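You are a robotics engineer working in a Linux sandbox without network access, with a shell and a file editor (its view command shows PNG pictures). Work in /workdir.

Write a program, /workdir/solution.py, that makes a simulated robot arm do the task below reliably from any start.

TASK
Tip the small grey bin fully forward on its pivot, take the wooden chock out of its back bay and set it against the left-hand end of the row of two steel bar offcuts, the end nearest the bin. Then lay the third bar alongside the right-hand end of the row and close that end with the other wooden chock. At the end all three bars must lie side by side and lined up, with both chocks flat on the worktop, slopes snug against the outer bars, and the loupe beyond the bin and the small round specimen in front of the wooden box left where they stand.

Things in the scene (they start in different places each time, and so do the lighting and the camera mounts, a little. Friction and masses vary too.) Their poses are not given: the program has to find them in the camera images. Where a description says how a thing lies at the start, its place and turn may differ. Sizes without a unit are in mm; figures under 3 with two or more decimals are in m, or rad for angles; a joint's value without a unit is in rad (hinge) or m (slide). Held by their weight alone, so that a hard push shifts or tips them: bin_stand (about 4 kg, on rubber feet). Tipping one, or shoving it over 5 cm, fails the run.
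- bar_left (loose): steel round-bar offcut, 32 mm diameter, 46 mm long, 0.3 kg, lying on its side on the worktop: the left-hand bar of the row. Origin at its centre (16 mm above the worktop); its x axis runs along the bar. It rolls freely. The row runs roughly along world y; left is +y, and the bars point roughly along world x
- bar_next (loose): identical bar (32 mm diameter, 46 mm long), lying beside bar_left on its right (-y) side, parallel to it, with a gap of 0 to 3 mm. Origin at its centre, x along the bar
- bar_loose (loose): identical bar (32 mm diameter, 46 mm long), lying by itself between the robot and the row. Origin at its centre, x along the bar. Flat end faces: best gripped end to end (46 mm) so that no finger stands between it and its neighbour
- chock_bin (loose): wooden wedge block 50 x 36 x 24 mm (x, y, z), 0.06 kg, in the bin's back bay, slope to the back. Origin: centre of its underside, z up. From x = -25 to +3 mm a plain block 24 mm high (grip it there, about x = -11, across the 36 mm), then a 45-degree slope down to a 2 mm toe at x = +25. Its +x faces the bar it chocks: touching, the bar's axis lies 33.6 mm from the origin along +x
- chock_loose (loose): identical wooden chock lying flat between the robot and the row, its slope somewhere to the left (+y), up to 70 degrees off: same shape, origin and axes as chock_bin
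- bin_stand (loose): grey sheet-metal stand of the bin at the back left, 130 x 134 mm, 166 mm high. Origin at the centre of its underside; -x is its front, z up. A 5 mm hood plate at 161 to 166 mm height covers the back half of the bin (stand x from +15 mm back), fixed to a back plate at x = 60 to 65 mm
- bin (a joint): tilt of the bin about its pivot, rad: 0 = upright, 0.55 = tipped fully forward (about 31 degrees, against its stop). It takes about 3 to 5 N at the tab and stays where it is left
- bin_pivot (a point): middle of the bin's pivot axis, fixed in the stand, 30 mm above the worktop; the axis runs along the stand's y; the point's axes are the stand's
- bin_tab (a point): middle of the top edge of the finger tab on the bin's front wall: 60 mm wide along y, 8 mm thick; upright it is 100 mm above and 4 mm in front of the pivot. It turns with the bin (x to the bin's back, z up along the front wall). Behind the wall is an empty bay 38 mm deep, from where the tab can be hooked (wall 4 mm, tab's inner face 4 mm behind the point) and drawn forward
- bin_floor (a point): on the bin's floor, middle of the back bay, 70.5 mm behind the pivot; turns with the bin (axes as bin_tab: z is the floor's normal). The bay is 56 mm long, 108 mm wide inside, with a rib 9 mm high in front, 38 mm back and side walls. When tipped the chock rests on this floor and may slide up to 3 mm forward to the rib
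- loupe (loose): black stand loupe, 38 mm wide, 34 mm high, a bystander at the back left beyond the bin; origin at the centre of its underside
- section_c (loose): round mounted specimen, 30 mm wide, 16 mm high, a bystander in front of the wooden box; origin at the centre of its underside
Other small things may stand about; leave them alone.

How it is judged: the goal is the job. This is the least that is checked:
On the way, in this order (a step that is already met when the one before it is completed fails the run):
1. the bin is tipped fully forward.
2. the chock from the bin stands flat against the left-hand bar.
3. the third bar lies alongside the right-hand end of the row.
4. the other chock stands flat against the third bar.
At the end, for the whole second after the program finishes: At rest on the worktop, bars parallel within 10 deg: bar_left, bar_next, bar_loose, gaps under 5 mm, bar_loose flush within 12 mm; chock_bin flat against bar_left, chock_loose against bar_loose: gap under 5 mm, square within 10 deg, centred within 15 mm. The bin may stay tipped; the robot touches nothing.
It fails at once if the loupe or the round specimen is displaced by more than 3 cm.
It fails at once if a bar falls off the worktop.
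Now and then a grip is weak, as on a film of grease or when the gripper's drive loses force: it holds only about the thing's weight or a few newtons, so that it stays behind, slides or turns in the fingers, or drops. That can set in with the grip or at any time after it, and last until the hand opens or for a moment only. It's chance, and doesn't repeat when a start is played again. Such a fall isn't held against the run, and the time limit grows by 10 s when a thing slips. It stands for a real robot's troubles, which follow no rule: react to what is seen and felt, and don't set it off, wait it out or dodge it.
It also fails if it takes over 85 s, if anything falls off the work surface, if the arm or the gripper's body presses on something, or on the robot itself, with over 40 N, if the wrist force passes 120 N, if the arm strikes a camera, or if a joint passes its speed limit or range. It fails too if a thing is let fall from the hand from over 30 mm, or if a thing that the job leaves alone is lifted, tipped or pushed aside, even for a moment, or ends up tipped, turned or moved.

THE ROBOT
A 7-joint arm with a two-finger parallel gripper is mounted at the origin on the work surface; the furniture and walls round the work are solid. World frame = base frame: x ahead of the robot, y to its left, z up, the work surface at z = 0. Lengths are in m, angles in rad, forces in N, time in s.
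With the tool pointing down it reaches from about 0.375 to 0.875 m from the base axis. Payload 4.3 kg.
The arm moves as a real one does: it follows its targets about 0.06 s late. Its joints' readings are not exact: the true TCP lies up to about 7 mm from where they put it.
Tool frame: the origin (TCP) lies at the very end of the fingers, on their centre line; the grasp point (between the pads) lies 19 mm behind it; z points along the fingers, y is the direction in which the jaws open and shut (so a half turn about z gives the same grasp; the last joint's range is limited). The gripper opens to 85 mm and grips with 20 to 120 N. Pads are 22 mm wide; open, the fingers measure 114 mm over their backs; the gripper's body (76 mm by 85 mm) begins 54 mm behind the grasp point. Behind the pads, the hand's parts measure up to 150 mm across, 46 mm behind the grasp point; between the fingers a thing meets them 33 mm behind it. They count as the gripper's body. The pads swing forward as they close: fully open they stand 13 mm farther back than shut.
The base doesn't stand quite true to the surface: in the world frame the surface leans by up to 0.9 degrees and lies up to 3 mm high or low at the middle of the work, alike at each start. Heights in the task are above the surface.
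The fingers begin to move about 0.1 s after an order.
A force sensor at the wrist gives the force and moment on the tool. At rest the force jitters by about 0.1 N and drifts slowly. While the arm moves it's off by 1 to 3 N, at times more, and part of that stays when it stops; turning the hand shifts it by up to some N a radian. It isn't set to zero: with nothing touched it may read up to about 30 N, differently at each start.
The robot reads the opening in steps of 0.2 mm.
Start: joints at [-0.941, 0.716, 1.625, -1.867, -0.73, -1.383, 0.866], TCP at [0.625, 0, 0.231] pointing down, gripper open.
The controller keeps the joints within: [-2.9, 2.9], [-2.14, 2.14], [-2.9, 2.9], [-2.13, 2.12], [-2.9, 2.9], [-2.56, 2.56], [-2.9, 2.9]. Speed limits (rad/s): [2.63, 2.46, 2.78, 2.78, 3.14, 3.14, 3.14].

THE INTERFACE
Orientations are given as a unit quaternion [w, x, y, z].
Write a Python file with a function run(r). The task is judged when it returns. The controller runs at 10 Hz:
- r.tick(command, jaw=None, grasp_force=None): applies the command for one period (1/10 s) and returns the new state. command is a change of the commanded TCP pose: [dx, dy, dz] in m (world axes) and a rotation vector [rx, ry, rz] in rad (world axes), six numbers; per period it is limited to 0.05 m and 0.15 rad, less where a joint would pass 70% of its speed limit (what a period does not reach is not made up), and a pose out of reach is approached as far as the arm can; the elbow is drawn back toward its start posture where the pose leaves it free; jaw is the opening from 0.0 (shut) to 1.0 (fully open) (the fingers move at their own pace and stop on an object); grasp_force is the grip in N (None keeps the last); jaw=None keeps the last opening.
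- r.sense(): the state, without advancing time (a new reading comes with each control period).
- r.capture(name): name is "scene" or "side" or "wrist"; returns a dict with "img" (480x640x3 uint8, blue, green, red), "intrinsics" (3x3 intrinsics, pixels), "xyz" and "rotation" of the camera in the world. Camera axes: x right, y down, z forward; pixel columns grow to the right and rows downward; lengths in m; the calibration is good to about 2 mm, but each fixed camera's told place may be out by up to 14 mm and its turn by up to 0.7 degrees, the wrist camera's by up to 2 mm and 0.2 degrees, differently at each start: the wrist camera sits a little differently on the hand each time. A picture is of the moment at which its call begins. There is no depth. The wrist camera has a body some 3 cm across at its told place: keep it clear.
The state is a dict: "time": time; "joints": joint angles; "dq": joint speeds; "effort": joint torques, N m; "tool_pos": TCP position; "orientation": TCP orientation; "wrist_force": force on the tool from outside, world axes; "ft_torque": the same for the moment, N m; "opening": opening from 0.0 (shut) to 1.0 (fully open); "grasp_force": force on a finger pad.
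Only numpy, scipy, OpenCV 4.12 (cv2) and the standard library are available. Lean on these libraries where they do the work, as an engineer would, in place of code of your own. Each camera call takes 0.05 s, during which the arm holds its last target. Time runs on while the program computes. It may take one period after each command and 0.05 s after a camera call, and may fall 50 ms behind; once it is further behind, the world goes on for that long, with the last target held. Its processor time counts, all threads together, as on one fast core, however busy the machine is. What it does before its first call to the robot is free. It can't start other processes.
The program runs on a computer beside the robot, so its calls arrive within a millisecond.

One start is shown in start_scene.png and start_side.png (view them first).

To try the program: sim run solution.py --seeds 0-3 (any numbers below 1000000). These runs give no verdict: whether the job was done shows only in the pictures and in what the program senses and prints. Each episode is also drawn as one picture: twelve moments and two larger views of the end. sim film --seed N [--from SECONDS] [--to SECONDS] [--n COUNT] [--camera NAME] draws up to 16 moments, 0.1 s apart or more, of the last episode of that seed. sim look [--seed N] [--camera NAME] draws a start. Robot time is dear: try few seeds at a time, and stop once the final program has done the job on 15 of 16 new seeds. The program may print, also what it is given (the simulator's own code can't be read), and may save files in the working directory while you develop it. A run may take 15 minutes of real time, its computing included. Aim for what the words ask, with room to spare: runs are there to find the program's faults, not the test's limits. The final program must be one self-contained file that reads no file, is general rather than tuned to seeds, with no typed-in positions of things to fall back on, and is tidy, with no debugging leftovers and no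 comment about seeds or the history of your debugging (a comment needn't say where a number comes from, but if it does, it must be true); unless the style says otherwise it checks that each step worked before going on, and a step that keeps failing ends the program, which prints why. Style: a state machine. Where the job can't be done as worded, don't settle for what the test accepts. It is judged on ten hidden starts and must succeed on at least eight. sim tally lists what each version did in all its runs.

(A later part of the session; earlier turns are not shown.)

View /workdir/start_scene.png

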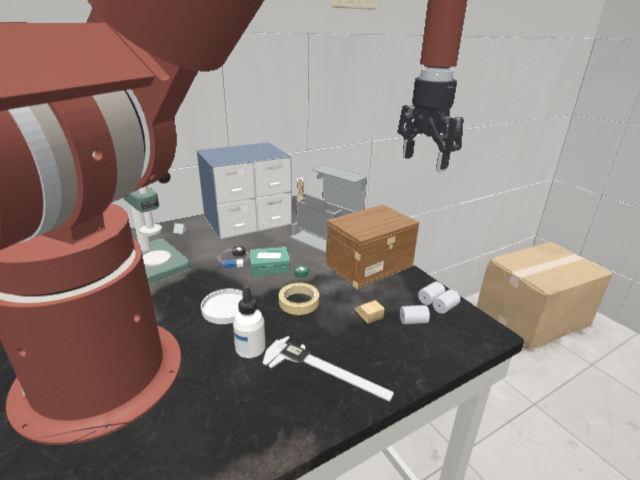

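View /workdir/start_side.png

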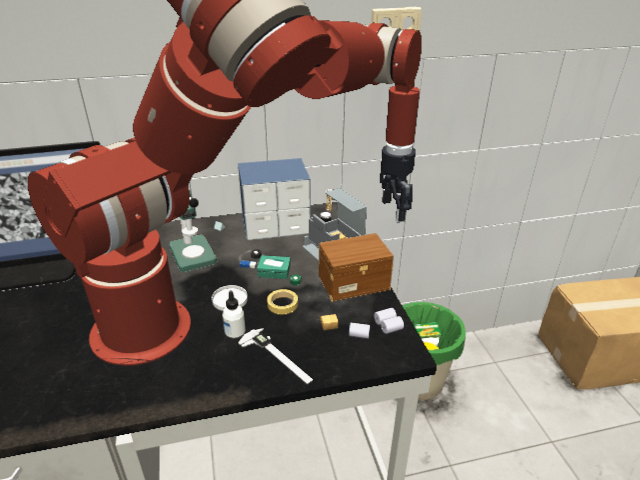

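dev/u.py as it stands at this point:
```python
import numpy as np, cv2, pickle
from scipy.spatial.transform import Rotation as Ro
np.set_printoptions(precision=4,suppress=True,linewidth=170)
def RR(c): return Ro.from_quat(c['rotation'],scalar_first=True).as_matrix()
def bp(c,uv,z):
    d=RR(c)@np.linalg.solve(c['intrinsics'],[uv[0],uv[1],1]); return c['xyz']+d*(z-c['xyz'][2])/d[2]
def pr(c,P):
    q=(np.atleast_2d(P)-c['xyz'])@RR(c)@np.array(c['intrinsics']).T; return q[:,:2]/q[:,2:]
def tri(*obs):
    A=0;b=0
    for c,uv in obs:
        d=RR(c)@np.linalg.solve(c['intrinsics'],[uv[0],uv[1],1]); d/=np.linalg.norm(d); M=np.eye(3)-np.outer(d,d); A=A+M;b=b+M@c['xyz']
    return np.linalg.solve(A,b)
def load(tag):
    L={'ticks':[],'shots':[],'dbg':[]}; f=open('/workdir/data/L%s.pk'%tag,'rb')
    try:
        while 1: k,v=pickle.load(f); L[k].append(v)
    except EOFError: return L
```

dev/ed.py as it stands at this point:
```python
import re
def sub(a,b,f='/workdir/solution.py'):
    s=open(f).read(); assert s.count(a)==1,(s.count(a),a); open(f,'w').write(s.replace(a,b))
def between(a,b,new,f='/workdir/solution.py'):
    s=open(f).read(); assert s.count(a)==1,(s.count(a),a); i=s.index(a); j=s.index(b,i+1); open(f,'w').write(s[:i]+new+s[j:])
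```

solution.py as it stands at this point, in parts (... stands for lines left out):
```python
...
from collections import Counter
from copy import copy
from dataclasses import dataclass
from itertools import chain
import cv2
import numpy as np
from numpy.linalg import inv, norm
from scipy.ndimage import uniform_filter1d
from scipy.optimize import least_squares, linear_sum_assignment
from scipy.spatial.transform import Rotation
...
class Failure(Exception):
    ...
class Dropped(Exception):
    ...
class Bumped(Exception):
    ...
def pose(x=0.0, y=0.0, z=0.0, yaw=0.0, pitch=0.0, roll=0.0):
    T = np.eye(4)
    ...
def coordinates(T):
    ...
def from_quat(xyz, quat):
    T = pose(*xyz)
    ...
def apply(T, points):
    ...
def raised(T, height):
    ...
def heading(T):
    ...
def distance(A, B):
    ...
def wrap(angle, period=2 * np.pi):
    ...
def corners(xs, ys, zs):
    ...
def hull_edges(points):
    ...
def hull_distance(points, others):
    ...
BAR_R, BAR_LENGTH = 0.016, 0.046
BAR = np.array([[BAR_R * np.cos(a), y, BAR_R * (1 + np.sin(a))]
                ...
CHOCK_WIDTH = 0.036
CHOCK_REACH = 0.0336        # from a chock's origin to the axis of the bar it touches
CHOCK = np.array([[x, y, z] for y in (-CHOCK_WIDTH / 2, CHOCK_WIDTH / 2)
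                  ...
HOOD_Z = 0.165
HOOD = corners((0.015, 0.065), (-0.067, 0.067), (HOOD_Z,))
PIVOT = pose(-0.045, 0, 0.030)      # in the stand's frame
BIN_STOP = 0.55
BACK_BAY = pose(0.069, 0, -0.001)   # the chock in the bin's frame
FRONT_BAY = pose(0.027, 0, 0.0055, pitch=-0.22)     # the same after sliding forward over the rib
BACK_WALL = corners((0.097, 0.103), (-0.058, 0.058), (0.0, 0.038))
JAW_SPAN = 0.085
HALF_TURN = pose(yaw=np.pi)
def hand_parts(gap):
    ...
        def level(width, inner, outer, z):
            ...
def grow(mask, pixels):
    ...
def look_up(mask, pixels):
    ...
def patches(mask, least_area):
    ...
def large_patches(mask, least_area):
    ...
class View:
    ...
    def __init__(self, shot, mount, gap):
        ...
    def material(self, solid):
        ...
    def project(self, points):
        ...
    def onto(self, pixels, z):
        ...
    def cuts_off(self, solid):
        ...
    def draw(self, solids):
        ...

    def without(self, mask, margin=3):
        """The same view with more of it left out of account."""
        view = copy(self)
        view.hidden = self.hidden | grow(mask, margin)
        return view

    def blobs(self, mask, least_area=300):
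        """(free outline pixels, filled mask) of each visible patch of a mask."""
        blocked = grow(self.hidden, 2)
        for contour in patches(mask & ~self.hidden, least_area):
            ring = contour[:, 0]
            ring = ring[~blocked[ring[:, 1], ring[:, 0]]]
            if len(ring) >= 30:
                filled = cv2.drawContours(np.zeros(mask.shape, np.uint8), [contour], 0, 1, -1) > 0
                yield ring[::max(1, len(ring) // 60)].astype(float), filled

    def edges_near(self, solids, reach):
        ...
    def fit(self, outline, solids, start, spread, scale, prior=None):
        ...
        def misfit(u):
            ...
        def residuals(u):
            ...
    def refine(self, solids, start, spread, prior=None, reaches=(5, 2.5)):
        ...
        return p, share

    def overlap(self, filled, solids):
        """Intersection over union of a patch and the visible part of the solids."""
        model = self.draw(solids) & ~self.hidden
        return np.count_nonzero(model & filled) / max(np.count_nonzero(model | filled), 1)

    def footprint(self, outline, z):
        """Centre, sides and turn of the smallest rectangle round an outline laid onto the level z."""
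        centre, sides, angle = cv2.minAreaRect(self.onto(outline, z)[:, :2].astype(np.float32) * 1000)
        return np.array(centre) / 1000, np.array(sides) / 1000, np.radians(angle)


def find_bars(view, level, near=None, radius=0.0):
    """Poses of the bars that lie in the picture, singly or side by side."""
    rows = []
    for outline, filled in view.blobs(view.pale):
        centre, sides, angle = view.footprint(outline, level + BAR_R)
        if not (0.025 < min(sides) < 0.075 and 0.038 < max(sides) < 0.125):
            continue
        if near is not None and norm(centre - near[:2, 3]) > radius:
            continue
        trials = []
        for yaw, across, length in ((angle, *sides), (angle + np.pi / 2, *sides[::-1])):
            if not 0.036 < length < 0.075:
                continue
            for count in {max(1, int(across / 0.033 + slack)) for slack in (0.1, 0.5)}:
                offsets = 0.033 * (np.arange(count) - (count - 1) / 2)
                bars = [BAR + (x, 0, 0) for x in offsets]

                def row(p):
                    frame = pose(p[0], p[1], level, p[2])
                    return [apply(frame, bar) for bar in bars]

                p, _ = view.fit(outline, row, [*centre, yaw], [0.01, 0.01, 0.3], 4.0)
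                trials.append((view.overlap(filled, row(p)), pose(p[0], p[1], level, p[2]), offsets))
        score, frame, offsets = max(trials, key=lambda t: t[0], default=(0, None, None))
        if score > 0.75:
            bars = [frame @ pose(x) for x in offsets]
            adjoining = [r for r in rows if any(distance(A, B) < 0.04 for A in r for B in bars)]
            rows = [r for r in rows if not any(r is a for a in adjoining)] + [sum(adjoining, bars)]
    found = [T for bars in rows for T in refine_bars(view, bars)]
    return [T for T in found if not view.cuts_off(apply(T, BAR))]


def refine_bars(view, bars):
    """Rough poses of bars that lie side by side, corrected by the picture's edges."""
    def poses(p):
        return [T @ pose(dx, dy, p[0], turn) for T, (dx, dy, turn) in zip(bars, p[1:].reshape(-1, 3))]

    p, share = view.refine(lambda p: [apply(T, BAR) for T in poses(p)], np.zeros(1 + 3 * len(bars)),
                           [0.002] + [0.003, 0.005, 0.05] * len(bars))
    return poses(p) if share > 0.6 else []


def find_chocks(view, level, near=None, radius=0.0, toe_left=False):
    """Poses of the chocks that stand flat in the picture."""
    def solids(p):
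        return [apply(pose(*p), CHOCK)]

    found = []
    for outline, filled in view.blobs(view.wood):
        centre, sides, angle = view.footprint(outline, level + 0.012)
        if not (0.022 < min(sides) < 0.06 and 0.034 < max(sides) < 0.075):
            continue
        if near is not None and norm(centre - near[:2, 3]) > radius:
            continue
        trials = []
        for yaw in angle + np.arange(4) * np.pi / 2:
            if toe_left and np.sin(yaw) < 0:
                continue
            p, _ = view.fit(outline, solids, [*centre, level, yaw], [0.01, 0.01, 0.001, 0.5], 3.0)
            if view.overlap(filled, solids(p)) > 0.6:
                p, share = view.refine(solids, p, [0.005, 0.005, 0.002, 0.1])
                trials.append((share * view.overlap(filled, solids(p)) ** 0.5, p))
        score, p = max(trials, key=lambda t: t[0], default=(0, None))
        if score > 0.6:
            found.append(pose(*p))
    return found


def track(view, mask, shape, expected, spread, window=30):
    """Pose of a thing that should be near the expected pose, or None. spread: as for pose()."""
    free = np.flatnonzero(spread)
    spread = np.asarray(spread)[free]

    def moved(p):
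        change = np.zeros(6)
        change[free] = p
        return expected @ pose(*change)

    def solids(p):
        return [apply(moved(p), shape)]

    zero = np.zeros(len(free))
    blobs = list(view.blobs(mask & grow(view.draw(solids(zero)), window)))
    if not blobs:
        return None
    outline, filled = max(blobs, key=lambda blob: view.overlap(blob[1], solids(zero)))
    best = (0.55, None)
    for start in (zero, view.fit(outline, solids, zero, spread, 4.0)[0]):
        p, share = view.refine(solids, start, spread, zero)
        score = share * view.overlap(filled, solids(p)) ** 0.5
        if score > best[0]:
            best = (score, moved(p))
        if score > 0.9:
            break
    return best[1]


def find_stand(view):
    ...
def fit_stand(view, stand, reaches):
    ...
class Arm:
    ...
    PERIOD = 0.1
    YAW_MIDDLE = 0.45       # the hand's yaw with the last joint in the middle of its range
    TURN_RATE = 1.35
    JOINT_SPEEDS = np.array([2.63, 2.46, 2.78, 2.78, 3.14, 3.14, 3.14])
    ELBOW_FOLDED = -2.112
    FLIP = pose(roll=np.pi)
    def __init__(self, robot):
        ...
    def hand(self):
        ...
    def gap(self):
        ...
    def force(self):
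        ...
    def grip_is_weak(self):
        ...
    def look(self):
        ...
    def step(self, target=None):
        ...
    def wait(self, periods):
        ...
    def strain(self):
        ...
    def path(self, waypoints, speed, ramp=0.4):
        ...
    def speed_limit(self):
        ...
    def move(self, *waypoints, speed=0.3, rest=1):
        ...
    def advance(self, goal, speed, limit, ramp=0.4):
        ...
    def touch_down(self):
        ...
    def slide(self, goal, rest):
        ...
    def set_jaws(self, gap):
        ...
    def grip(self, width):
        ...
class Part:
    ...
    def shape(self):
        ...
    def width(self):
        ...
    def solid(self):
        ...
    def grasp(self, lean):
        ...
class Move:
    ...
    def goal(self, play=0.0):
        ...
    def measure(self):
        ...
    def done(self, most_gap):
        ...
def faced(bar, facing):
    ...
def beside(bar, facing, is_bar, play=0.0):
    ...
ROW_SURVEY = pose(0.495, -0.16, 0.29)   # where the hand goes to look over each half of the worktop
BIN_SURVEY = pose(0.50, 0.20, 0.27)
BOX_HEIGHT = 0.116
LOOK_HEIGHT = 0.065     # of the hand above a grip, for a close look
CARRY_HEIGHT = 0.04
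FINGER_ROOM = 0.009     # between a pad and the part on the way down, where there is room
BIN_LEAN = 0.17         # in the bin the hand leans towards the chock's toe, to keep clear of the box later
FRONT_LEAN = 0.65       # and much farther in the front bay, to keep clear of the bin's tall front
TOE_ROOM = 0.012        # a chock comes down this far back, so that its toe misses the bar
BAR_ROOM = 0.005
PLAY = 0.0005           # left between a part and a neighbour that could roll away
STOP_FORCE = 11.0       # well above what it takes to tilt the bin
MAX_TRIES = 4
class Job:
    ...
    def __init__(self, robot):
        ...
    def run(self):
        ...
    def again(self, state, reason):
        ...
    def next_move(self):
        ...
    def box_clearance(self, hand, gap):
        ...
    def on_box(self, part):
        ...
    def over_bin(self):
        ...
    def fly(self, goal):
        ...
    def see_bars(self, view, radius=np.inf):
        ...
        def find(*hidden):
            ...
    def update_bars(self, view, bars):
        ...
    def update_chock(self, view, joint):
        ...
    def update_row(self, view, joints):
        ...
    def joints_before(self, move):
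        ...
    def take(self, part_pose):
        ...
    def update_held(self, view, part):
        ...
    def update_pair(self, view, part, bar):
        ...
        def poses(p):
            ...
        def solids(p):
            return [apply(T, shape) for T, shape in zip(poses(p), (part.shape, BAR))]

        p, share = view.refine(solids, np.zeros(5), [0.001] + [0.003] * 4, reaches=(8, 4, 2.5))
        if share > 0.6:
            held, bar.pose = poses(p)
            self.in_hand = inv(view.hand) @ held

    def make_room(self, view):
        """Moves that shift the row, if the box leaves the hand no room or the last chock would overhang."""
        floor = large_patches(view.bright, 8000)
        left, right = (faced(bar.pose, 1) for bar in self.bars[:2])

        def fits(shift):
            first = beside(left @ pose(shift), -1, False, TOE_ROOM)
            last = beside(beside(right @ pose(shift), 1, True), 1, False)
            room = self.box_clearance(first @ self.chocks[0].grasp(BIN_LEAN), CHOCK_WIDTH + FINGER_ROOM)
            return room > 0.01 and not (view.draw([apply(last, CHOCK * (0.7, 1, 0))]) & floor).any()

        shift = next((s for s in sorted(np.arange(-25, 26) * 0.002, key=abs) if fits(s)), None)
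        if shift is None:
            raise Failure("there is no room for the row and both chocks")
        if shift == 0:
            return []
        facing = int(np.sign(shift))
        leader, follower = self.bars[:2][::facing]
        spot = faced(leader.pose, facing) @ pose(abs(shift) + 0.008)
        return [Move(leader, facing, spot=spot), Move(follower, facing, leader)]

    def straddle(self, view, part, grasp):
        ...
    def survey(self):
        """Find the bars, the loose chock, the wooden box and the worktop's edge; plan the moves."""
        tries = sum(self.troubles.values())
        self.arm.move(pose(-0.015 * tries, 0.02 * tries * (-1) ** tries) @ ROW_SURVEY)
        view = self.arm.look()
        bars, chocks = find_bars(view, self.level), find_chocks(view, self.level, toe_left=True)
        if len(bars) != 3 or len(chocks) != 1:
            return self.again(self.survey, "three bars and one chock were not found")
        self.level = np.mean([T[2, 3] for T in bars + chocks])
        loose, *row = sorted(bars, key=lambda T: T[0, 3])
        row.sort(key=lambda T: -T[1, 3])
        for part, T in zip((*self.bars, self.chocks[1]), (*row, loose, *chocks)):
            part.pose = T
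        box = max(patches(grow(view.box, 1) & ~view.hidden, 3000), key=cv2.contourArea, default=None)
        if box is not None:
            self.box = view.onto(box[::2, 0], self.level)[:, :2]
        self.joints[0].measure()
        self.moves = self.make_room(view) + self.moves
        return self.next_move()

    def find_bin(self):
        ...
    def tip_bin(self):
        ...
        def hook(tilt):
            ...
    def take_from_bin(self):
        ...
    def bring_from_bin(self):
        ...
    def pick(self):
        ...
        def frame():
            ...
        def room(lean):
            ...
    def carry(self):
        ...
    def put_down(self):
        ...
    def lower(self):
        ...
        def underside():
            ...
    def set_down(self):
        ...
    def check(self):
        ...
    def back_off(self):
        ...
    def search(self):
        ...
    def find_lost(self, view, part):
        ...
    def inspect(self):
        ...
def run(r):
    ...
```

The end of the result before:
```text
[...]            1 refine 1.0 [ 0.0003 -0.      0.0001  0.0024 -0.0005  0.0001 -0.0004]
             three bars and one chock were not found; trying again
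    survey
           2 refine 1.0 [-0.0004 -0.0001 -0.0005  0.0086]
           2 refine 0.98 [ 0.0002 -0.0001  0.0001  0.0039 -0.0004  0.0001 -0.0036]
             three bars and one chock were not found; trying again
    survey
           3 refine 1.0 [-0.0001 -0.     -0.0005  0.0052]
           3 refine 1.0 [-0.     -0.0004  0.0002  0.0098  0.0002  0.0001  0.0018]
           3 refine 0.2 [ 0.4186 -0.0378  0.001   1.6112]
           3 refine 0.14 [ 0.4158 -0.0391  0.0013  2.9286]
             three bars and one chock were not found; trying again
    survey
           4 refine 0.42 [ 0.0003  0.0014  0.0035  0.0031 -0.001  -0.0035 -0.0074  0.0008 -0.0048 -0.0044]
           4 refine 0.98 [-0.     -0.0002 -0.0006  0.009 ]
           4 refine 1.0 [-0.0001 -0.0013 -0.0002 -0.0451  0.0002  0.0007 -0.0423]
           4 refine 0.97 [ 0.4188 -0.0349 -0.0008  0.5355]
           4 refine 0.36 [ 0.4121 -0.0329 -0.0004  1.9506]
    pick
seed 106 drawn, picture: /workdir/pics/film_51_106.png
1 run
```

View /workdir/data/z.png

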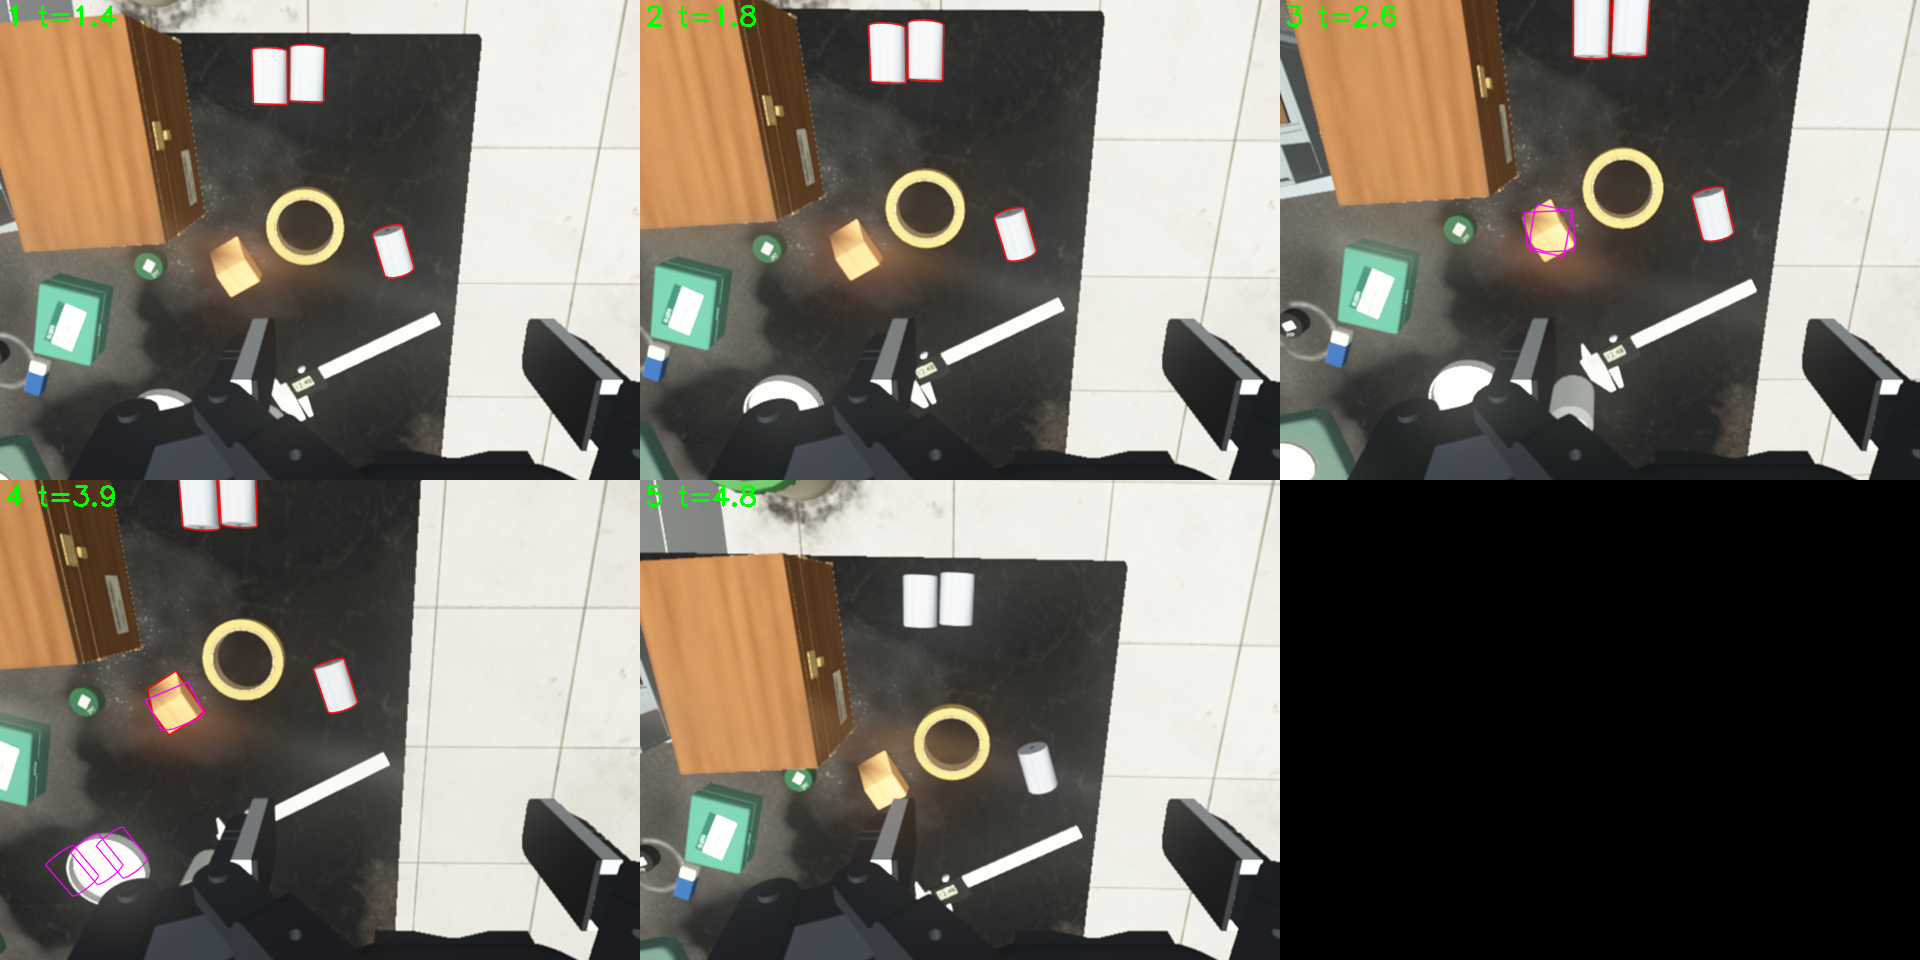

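```bash
cd /workdir/dev && cat > h.py <<'E'
import sys,glob; sys.path.insert(0,'..')
from u import *; import solution as S
from solution import *
def H(s): return from_quat(s['tool_pos'],s['orientation'])@Arm.FLIP
def mk(L,i):
    c,s=L['shots'][i]; m=inv(H(s))@from_quat(c['xyz'],c['rotation']); return View(c,m,s['opening']*.085)
E
python3 - <<'E'
from h import *
L=load('05803'); O=[]
for i in (1,3):
    v=mk(L,i); im=L['shots'][i][0]['img']
    for a in (im,np.dstack([v.warm,v.wood,v.box]).astype('u1')*255): O.append(cv2.resize(a[170:350,160:360],None,fx=2.4,fy=2.4,interpolation=0))
cv2.imwrite('../data/z.png',np.hstack(O))
v=mk(L,1); print(v.img[262,195:290:4].astype(int).T); print(v.img[225:320:4,240].astype(int).T)
E
```

View /workdir/data/z.png

```text
[[ 80  71  69  64  67 104 106 114 124 132 137 154 174 122  90  77  84  90  80  77  72  69  65  64]
 [ 94  86  84  81  91 160 162 173 188 198 206 226 241 186 139 111 108 115 105 101  97  93  89  89]
 [112 106 107 106 122 208 211 224 234 239 244 251 254 232 187 152 141 145 137 132 127 122 117 116]]
[[ 68  73  75  77  86 117 139 144 136 150 173 175 178 177 176 171 180  68  60  59  57  56  53  49]
 [ 78  84  90  94 129 178 209 215 205 223 240 241 242 242 241 239 244  90  70  69  66  64  61  56]
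 [ 89  97 106 116 171 225 245 247 243 250 253 253 254 254 254 254 254 118  87  84  80  77  72  67]]
```

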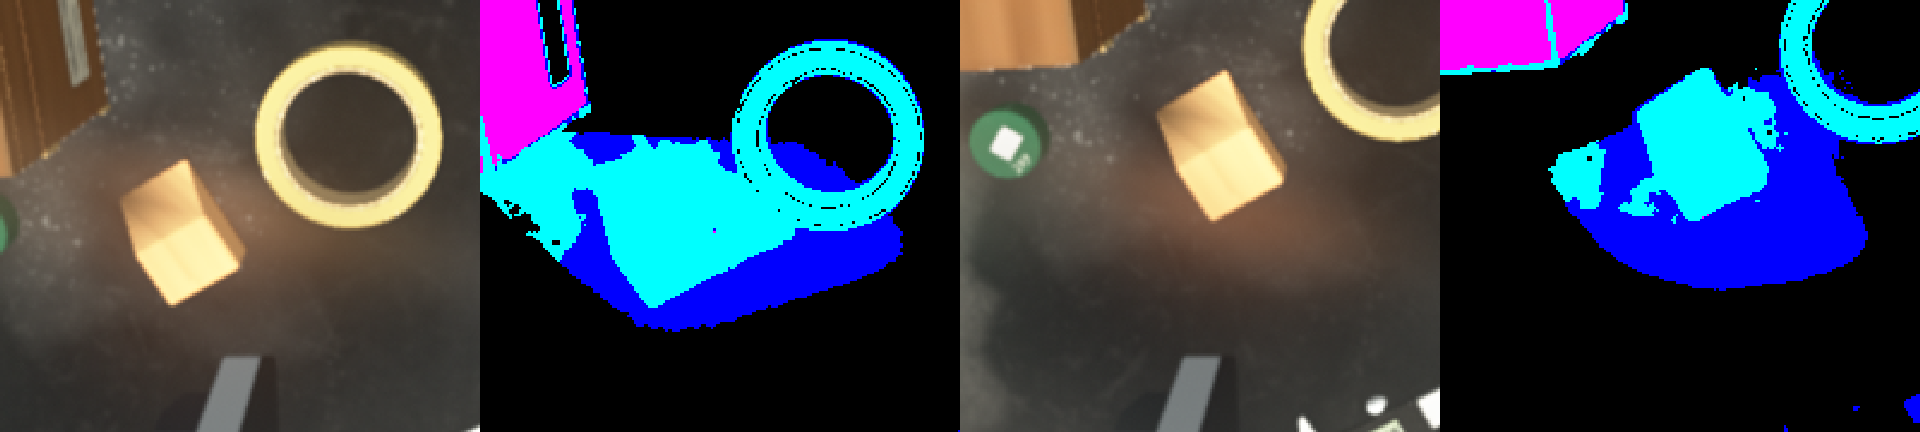

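```bash
cd /workdir/dev && cp ../solution.py v12.py && cat > sm.py <<'E'
from h import *
import time,importlib
M=importlib.import_module(sys.argv[1]); rng=np.random.default_rng(0)
import v12
yy,xx=np.mgrid[:480,:640]
def smear(img,c,a=0.9):
    f=img.astype('f4'); g=cv2.GaussianBlur(np.maximum(f-60,0),(0,0),28)
    w=a*np.exp(-((xx-c[0])**2+(yy-c[1])**2)/2/55**2)
    return np.clip(f+w[...,None]*g,0,255).astype('u1')
def V(M,c,s,img):
    m=inv(H(s))@from_quat(c['xyz'],c['rotation']); return M.View(dict(c,img=img),m,s['opening']*.085)
from collections import Counter; C=Counter(); E={'b':[],'c':[]}; T0=0;N=0
for f in sorted(glob.glob('../data/L*.pk')):
    L=load(f[-8:-3])
    for i,(c,s) in enumerate(L['shots']):
        if i==0 or s['tool_pos'][1]>0 or s['tool_pos'][2]<.03: continue
        v=V(v12,c,s,c['img']); far=s['tool_pos'][2]>.2; R=np.inf if far else .14
        for k,fn in (('b','find_bars'),('c','find_chocks')):
            if k=='c' and s['grasp_force']>5: continue
            ref=getattr(v12,fn)(v,0,v.hand,R)
            t=time.time(); new=getattr(M,fn)(V(M,c,s,c['img']),0,v.hand,R); T0=max(T0,time.time()-t)
            if len(new)!=len(ref): print('clean differs',f[-8:-3],i,k,len(ref),len(new),[coordinates(T)[:2] for T in new if not any(distance(T,r)<.004 for r in ref)])
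            ref=[T for T in ref if look_up(v.hidden,v.project(apply(T,BAR))).mean()<.2]
            if not ref: continue
            T=ref[rng.integers(len(ref))]; p=v.project(T[None,:3,3])[0]+rng.normal(0,30,2)
            got=getattr(M,fn)(V(M,c,s,smear(c['img'],p)),0,v.hand,R)
            d=min([distance(T,g) for g in got],default=1); C[k,far,d<.004]+=1
            if d<.004:E[k].append(d)
            elif d<.018: C[k,'off']+=1
print(sorted(C.items(),key=str),{k:np.percentile(e,[50,95]) for k,e in E.items()},'tmax',T0)
L=load('06004'); cv2.imwrite('../data/z.png',np.hstack([smear(L['shots'][1][0]['img'],(240,260)),smear(L['shots'][8][0]['img'],(380,260)),load('05803')['shots'][1][0]['img']]))
E
python3 sm.py v12
```

View /workdir/data/z.png

```text
[(('b', np.False_, False), 8), (('b', np.False_, np.True_), 191), (('b', np.True_, np.False_), 8), (('b', np.True_, np.True_), 19), (('c', 'off'), 1), (('c', np.False_, np.False_), 20), (('c', np.False_, np.True_), 72), (('c', np.True_, False), 6), (('c', np.True_, np.True_), 18)] {'b': array([0.0001, 0.0002]), 'c': array([0.0002, 0.0006])} tmax 0.2726719379425049
```

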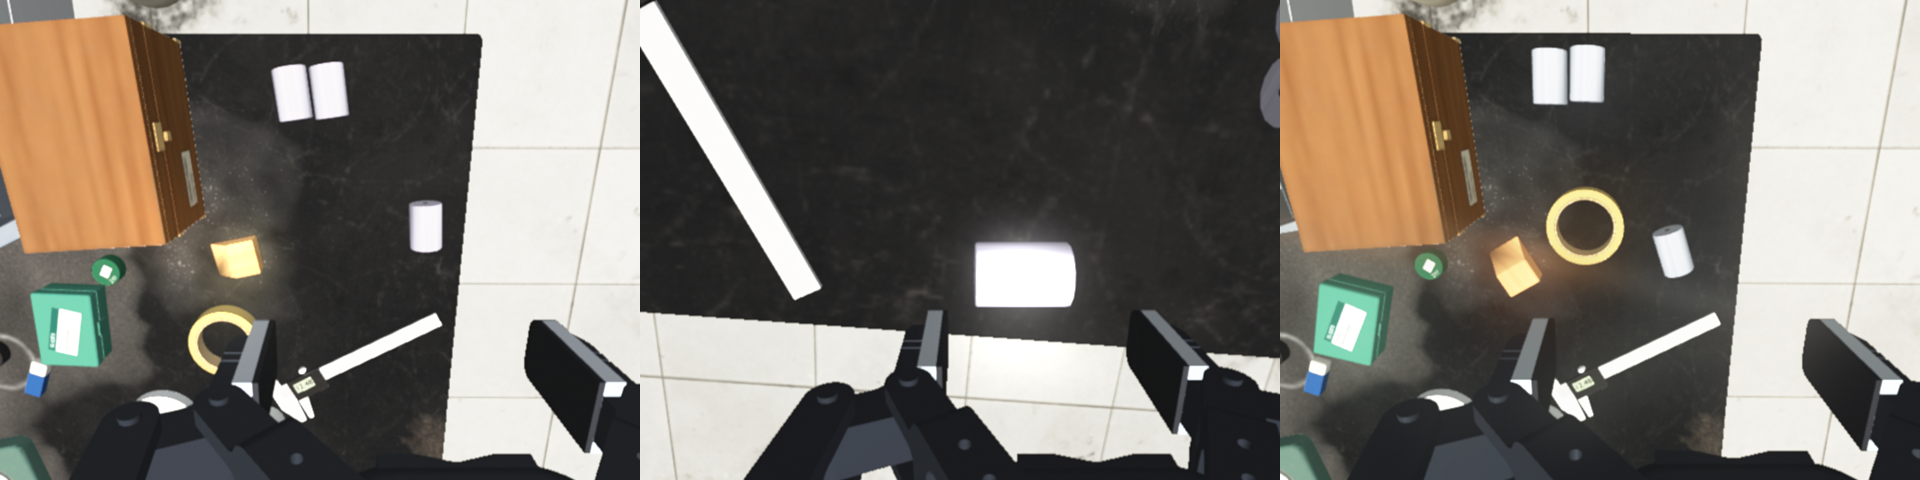

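```bash
cd /workdir/dev && python3 - <<'E'
from ed import *
sub('''    def blobs(self, mask, least_area=300):''','''    def shades(self, mask):
        """A mask, then its brighter parts: a smear on the lens puts a dim halo round bright things."""
        return (mask & (self.img[..., 1] > least) for least in (0, 120, 155))

    def blobs(self, mask, least_area=300):''')
sub('''    """Poses of the bars that lie in the picture, singly or side by side."""
    rows = []
    for outline, filled in view.blobs(view.pale):
''','''    """Poses of the bars that lie in the picture, singly or side by side."""
    found = []
    for mask in view.shades(view.pale):
        rest = view.without(view.draw([apply(T, BAR) for T in found]))
        found += [T for bars in rough_rows(rest, mask, level, near, radius) for T in refine_bars(rest, bars)]
    return [T for T in found if not view.cuts_off(apply(T, BAR))]


def rough_rows(view, mask, level, near, radius):
    """Rough poses of the bars that the patches of a mask could be, grouped into rows."""
    rows = []
    for outline, filled in view.blobs(mask):
''')
between('''    found = [T for bars in rows for T in refine_bars(view, bars)]''','def refine_bars','''    return rows


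''')
sub('''    for outline, filled in view.blobs(view.wood):
''','''    for outline, filled in chain(*map(view.blobs, view.shades(view.wood))):
''')
sub('''        if near is not None and norm(centre - near[:2, 3]) > radius:
            continue
        trials = []
        for yaw in angle''','''        if near is not None and norm(centre - near[:2, 3]) > radius:
            continue
        if any(norm(centre - T[:2, 3]) < 0.025 for T in found):
            continue
        trials = []
        for yaw in angle''')
sub('''    blobs = list(view.blobs(mask & grow(view.draw(solids(zero)), window)))
''','''    mask = mask & grow(view.draw(solids(zero)), window)
    blobs = list(chain(*map(view.blobs, view.shades(mask))))
''')
E
python3 sm.py solution
python3 - <<'E'
from h import *
L=load('05803')
for i in range(1,6): v=mk(L,i); print(len(find_bars(v,0)),[coordinates(T)[:4] for T in find_chocks(v,0,toe_left=True)])
E
```

```text
clean differs 02722 19 c 1 2 [array([ 0.5745, -0.0703])]
clean differs 03275 17 b 1 2 [array([ 0.5594, -0.1868])]
clean differs 03887 18 b 0 3 [array([ 0.5057, -0.3605]), array([ 0.5013, -0.3281]), array([ 0.499 , -0.2946])]
clean differs 03887 23 c 1 2 [array([ 0.5934, -0.0657])]
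clean differs 04544 21 c 1 2 [array([ 0.553 , -0.0994])]
clean differs 05060 18 b 0 1 [array([ 0.605 , -0.2152])]
clean differs 05262 18 c 1 2 [array([ 0.6001, -0.0672])]
clean differs 05467 23 c 1 2 [array([ 0.5645, -0.0731])]
clean differs 05803 1 c 0 1 [array([ 0.4166, -0.0363])]
clean differs 05803 2 c 0 1 [array([ 0.417 , -0.0358])]
clean differs 05803 3 c 0 1 [array([ 0.4184, -0.0366])]
clean differs 05803 5 c 0 1 [array([ 0.4164, -0.0361])]
clean differs 06004 10 b 0 3 [array([ 0.5559, -0.1759]), array([ 0.5906, -0.1062]), array([ 0.5923, -0.1383])]
clean differs 06004 11 b 0 1 [array([ 0.5571, -0.1777])]
clean differs 06011 12 c 0 1 [array([ 0.565 , -0.0626])]
[(('b', np.False_, np.False_), 3), (('b', np.False_, np.True_), 196), (('b', np.True_, np.True_), 27), (('c', 'off'), 1), (('c', np.False_, np.False_), 6), (('c', np.False_, np.True_), 86), (('c', np.True_, np.False_), 2), (('c', np.True_, np.True_), 22)] {'b': array([0.0001, 0.0002]), 'c': array([0.0002, 0.0007])} tmax 0.4940054416656494
3 [array([ 0.4166, -0.0363, -0.002 ,  0.5239])]
3 [array([ 0.417 , -0.0358, -0.0018,  0.5306])]
3 [array([ 0.4184, -0.0366, -0.0016,  0.5272])]
3 [array([ 0.4188, -0.0349, -0.0008,  0.5355])]
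3 [array([ 0.4164, -0.0361, -0.0019,  0.5292])]
```

```bash
cd /workdir/dev && python3 - <<'E'
from ed import *
sub('''    def footprint(self, outline, z):''','''    def stands_out(self, filled):
        """Whether a patch is brighter than what lies round it, unlike a tile of the floor."""
        green = self.img[..., 1]
        return np.percentile(green[grow(filled, 12) & ~grow(filled, 5)], 40) < 0.75 * np.median(green[filled])

    def footprint(self, outline, z):''')
sub('''            continue
        trials = []
        for yaw, across''','''            continue
        if not view.stands_out(filled):
            continue
        trials = []
        for yaw, across''')
sub('''        tries = sum(self.troubles.values())
        self.arm.move(pose(-0.015 * tries, 0.02 * tries * (-1) ** tries) @ ROW_SURVEY)
''','''        aside = [(0, 0), (0.02, -0.04), (-0.015, 0.04), (0.02, 0.06)][sum(self.troubles.values()) % 4]
        self.arm.move(pose(*aside) @ ROW_SURVEY)
''')
between('''        def fits(shift):''','''        if shift is None:''','''        def fits(shift, footing):
            first = beside(left @ pose(shift), -1, False, TOE_ROOM)
            last = beside(beside(right @ pose(shift), 1, True), 1, False)
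            room = self.box_clearance(first @ self.chocks[0].grasp(BIN_LEAN), CHOCK_WIDTH + FINGER_ROOM)
            return room > 0.01 and not (view.draw([apply(last, CHOCK * (footing, 1, 0))]) & floor).any()

        if fits(0, 0.7):
            return []
        shift = next((s for s in sorted(np.arange(-24.5, 25) * 0.002, key=abs) if fits(s, 1.2)), None)
''')
sub('''        if shift == 0:
            return []
''','')
E
python3 sm.py solution | grep -v " c [01] [12]"; grep -n -A24 "def make_room" ../solution.py
python3 - <<'E'
from h import *
import v12
class A:
    def __init__(s,c,st,M): s.c=c; s.state=st; s.mount=inv(H(st))@from_quat(c['xyz'],c['rotation']); s.M=M
    def move(s,*a,**k): pass
    def look(s): return s.M.View(s.c,s.mount,.085)
for f in sorted(glob.glob('../data/L*.pk')):
    L=load(f[-8:-3]); o=[]
    for M in (v12,S):
        M.Arm_=M.Arm; M.Arm=lambda r:r; j=M.Job(A(*L['shots'][1],M)); M.Arm=M.Arm_
        n=j.survey().__name__; m=j.moves[0]
        o.append((n,None if m.spot is None else round(m.spot[1,3]-m.part.pose[1,3],3)))
    print(f[-8:-3],o)
E
```

```text
clean differs 03275 17 b 1 2 [array([ 0.5594, -0.1868])]
clean differs 03887 18 b 0 3 [array([ 0.5057, -0.3605]), array([ 0.5013, -0.3281]), array([ 0.499 , -0.2946])]
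clean differs 05060 18 b 0 1 [array([ 0.605 , -0.2152])]
clean differs 06004 10 b 0 3 [array([ 0.5559, -0.1759]), array([ 0.5906, -0.1062]), array([ 0.5923, -0.1383])]
clean differs 06004 11 b 0 1 [array([ 0.5571, -0.1777])]
[(('b', np.False_, np.False_), 3), (('b', np.False_, np.True_), 196), (('b', np.True_, np.True_), 27), (('c', 'off'), 1), (('c', np.False_, np.False_), 6), (('c', np.False_, np.True_), 86), (('c', np.True_, np.False_), 2), (('c', np.True_, np.True_), 22)] {'b': array([0.0001, 0.0002]), 'c': array([0.0002, 0.0007])} tmax 0.5078046321868896
841:    def make_room(self, view):
842-        """Moves that shift the row, if the box leaves the hand no room or the last chock would overhang."""
843-        floor = large_patches(view.bright, 8000)
844-        left, right = (faced(bar.pose, 1) for bar in self.bars[:2])
845-
846-        def fits(shift, footing):
847-            first = beside(left @ pose(shift), -1, False, TOE_ROOM)
848-            last = beside(beside(right @ pose(shift), 1, True), 1, False)
849-            room = self.box_clearance(first @ self.chocks[0].grasp(BIN_LEAN), CHOCK_WIDTH + FINGER_ROOM)
850-            return room > 0.01 and not (view.draw([apply(last, CHOCK * (footing, 1, 0))]) & floor).any()
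851-
852-        if fits(0, 0.7):
853-            return []
854-        shift = next((s for s in sorted(np.arange(-24.5, 25) * 0.002, key=abs) if fits(s, 1.2)), None)
855-        if shift is None:
856-            raise Failure("there is no room for the row and both chocks")
857-        facing = int(np.sign(shift))
858-        leader, follower = self.bars[:2][::facing]
859-        spot = faced(leader.pose, facing) @ pose(abs(shift) + 0.008)
860-        return [Move(leader, facing, spot=spot), Move(follower, facing, leader)]
861-
862-    def straddle(self, view, part, grasp):
863-        """Room for each pad beside the part: less on a side where something else stands close."""
864-        things = large_patches(view.pale | view.wood | view.green, 150) & ~large_patches(view.bright, 30000)
865-        rows, columns = np.nonzero((things & ~view.hidden & ~grow(view.draw([part.solid]), 8))[::3, ::3])
01896 [('find_bin', None), ('find_bin', None)]
02514 [('pick', np.float64(-0.044)), ('pick', np.float64(-0.045))]
02639 [('find_bin', None), ('find_bin', None)]
02722 [('find_bin', None), ('find_bin', None)]
02995 [('find_bin', None), ('find_bin', None)]
03275 [('find_bin', None), ('find_bin', None)]
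03327 [('find_bin', None), ('find_bin', None)]
03887 [('pick', np.float64(-0.03)), ('pick', np.float64(-0.031))]
04050 [('pick', np.float64(0.02)), ('pick', np.float64(0.033))]
04215 [('pick', np.float64(-0.036)), ('pick', np.float64(-0.037))]
04378 [('pick', np.float64(-0.012)), ('pick', np.float64(-0.013))]
04544 [('find_bin', None), ('find_bin', None)]
04793 [('pick', np.float64(-0.036)), ('pick', np.float64(-0.037))]
04932 [('find_bin', None), ('find_bin', None)]
05060 [('pick', np.float64(0.012)), ('pick', np.float64(0.025))]
05262 [('find_bin', None), ('find_bin', None)]
05467 [('pick', np.float64(-0.036)), ('pick', np.float64(-0.037))]
         three bars and one chock were not found; trying again
05803 [('survey', None), ('pick', np.float64(-0.021))]
06004 [('find_bin', None), ('find_bin', None)]
06011 [('pick', np.float64(-0.038)), ('pick', np.float64(-0.037))]
```

```bash
cd /workdir/dev && python3 - <<'E'
from ed import *
between('''            return room > 0.01 and not''','''        if shift is None:''','''            return room > 0.01 and not (view.draw([apply(last, CHOCK * (footing, footing, 0))]) & floor).any()

        if fits(0, 0.7):
            return []
        shifts = sorted(np.arange(-24.5, 25) * 0.002, key=abs)
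        shift = next((s for footing in (1.15, 0.5) for s in shifts if fits(s, footing)), None)
''')
sub('''        def fits(shift, footing):
''','''        def fits(shift, footing):
            """footing: the share of the last chock's length and width that must be on the worktop."""
''')
sub('''        green = self.img[..., 1]
        return np.percentile(green[grow(filled, 12) & ~grow(filled, 5)], 40) < 0.75 * np.median(green[filled])
''','''        green, ring = self.img[..., 1], grow(filled, 12) & ~grow(filled, 5) & ~self.hidden
        return ring.any() and np.percentile(green[ring], 40) < 0.75 * np.median(green[filled])
''')
E
python3 - <<'E'
from h import *
L=load('03887'); v=mk(L,18); im=L['shots'][18][0]['img'].copy()
for T in find_bars(v,0,v.hand,.14): cv2.polylines(im,[cv2.convexHull(v.project(apply(T,BAR)).astype('i4'))],True,(0,0,255))
cv2.imwrite('../data/z.png',np.hstack([im]+[np.dstack([m&~v.hidden]*3).astype('u1')*255 for m in list(v.shades(v.pale))[::2]]))
E
```

View /workdir/data/z.png

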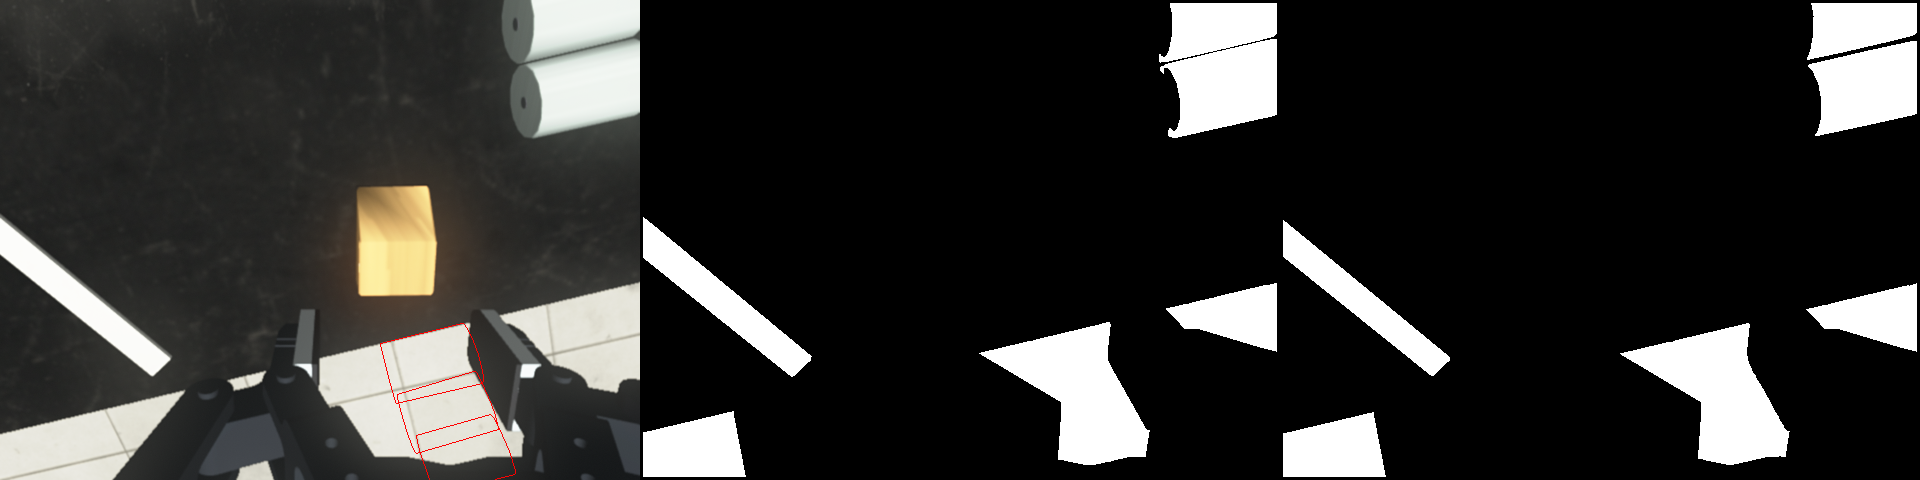

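```bash
cd /workdir/dev && python3 - <<'E'
from ed import *
between('''    def stands_out(''','''    def footprint(''','''    def stands_out(self, filled):
        """Whether the dark worktop is seen round much of a patch, unlike a glimpse of the floor."""
        green, ring = self.img[..., 1], grow(filled, 12) & ~grow(filled, 5)
        return np.mean((green[ring] < 0.75 * np.median(green[filled])) & ~self.hidden[ring]) > 0.25

''')
E
python3 sm.py solution | grep -v " c [01] [12]"
python3 - <<'E'
from h import *
R=[]
def so(self,filled):
    green, ring = self.img[..., 1], grow(filled, 12) & ~grow(filled, 5)
    R.append((np.mean((green[ring] < 0.75 * np.median(green[filled])) & ~self.hidden[ring]),filled)); return True
View.stands_out=so; o=[]
for f in sorted(glob.glob('../data/L*.pk')):
    L=load(f[-8:-3])
    for i in range(1,len(L['shots'])):
        v=mk(L,i); R.clear()
        for T in find_bars(v,0,v.hand,.14 if v.hand[2,3]<.2 else 9):
            s=[a for a,m in R if look_up(m,v.project(apply(T,[[0,0,.02]])))[0]]
            if s and s[0]<.45: o.append((round(s[0],2),f[-8:-3],i,round(v.hand[2,3],3),T[:2,3].round(3).tolist()))
for a in sorted(o): print(*a)
E
```

```text
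clean differs 03275 17 b 1 2 [array([ 0.5594, -0.1868])]
clean differs 03887 18 b 0 3 [array([ 0.5057, -0.3605]), array([ 0.5013, -0.3281]), array([ 0.499 , -0.2946])]
clean differs 05060 18 b 0 1 [array([ 0.605 , -0.2152])]
clean differs 06004 10 b 0 3 [array([ 0.5559, -0.1759]), array([ 0.5906, -0.1062]), array([ 0.5923, -0.1383])]
clean differs 06004 11 b 0 1 [array([ 0.5571, -0.1777])]
[(('b', np.False_, np.False_), 3), (('b', np.False_, np.True_), 196), (('b', np.True_, np.True_), 27), (('c', 'off'), 1), (('c', np.False_, np.False_), 6), (('c', np.False_, np.True_), 86), (('c', np.True_, np.False_), 2), (('c', np.True_, np.True_), 22)] {'b': array([0.0001, 0.0002]), 'c': array([0.0002, 0.0007])} tmax 0.550452470779419
0.21 04050 16 0.01 [0.562, -0.222]
0.22 03887 16 0.009 [0.587, -0.181]
0.23 03887 5 0.009 [0.594, -0.105]
0.23 04378 5 0.008 [0.548, -0.106]
0.23 05262 11 0.01 [0.588, -0.182]
0.25 02514 5 0.01 [0.539, -0.108]
0.25 04215 16 0.01 [0.574, -0.181]
0.26 04215 5 0.01 [0.582, -0.107]
0.26 04793 5 0.011 [0.504, -0.105]
0.26 05467 16 0.01 [0.548, -0.181]
0.29 05467 5 0.01 [0.561, -0.108]
0.3 06004 3 0.158 [0.541, 0.179]
0.31 05060 5 0.007 [0.6, -0.189]
0.32 02514 19 0.009 [0.525, -0.186]
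0.33 04544 14 0.011 [0.552, -0.216]
0.33 04793 16 0.015 [0.51, -0.183]
0.34 06004 14 0.01 [0.598, -0.176]
0.37 04050 5 0.01 [0.567, -0.19]
0.38 02995 14 0.01 [0.563, -0.205]
0.39 03887 18 0.074 [0.499, -0.295]
0.39 03887 18 0.074 [0.501, -0.328]
0.39 03887 18 0.074 [0.506, -0.36]
0.4 04932 13 0.009 [0.565, -0.177]
0.41 02639 4 0.148 [0.459, 0.236]
0.42 02722 12 0.011 [0.559, -0.185]
0.43 01896 11 0.012 [0.535, -0.234]
0.44 02995 16 0.073 [0.434, -0.292]
0.44 02995 16 0.073 [0.436, -0.325]
```

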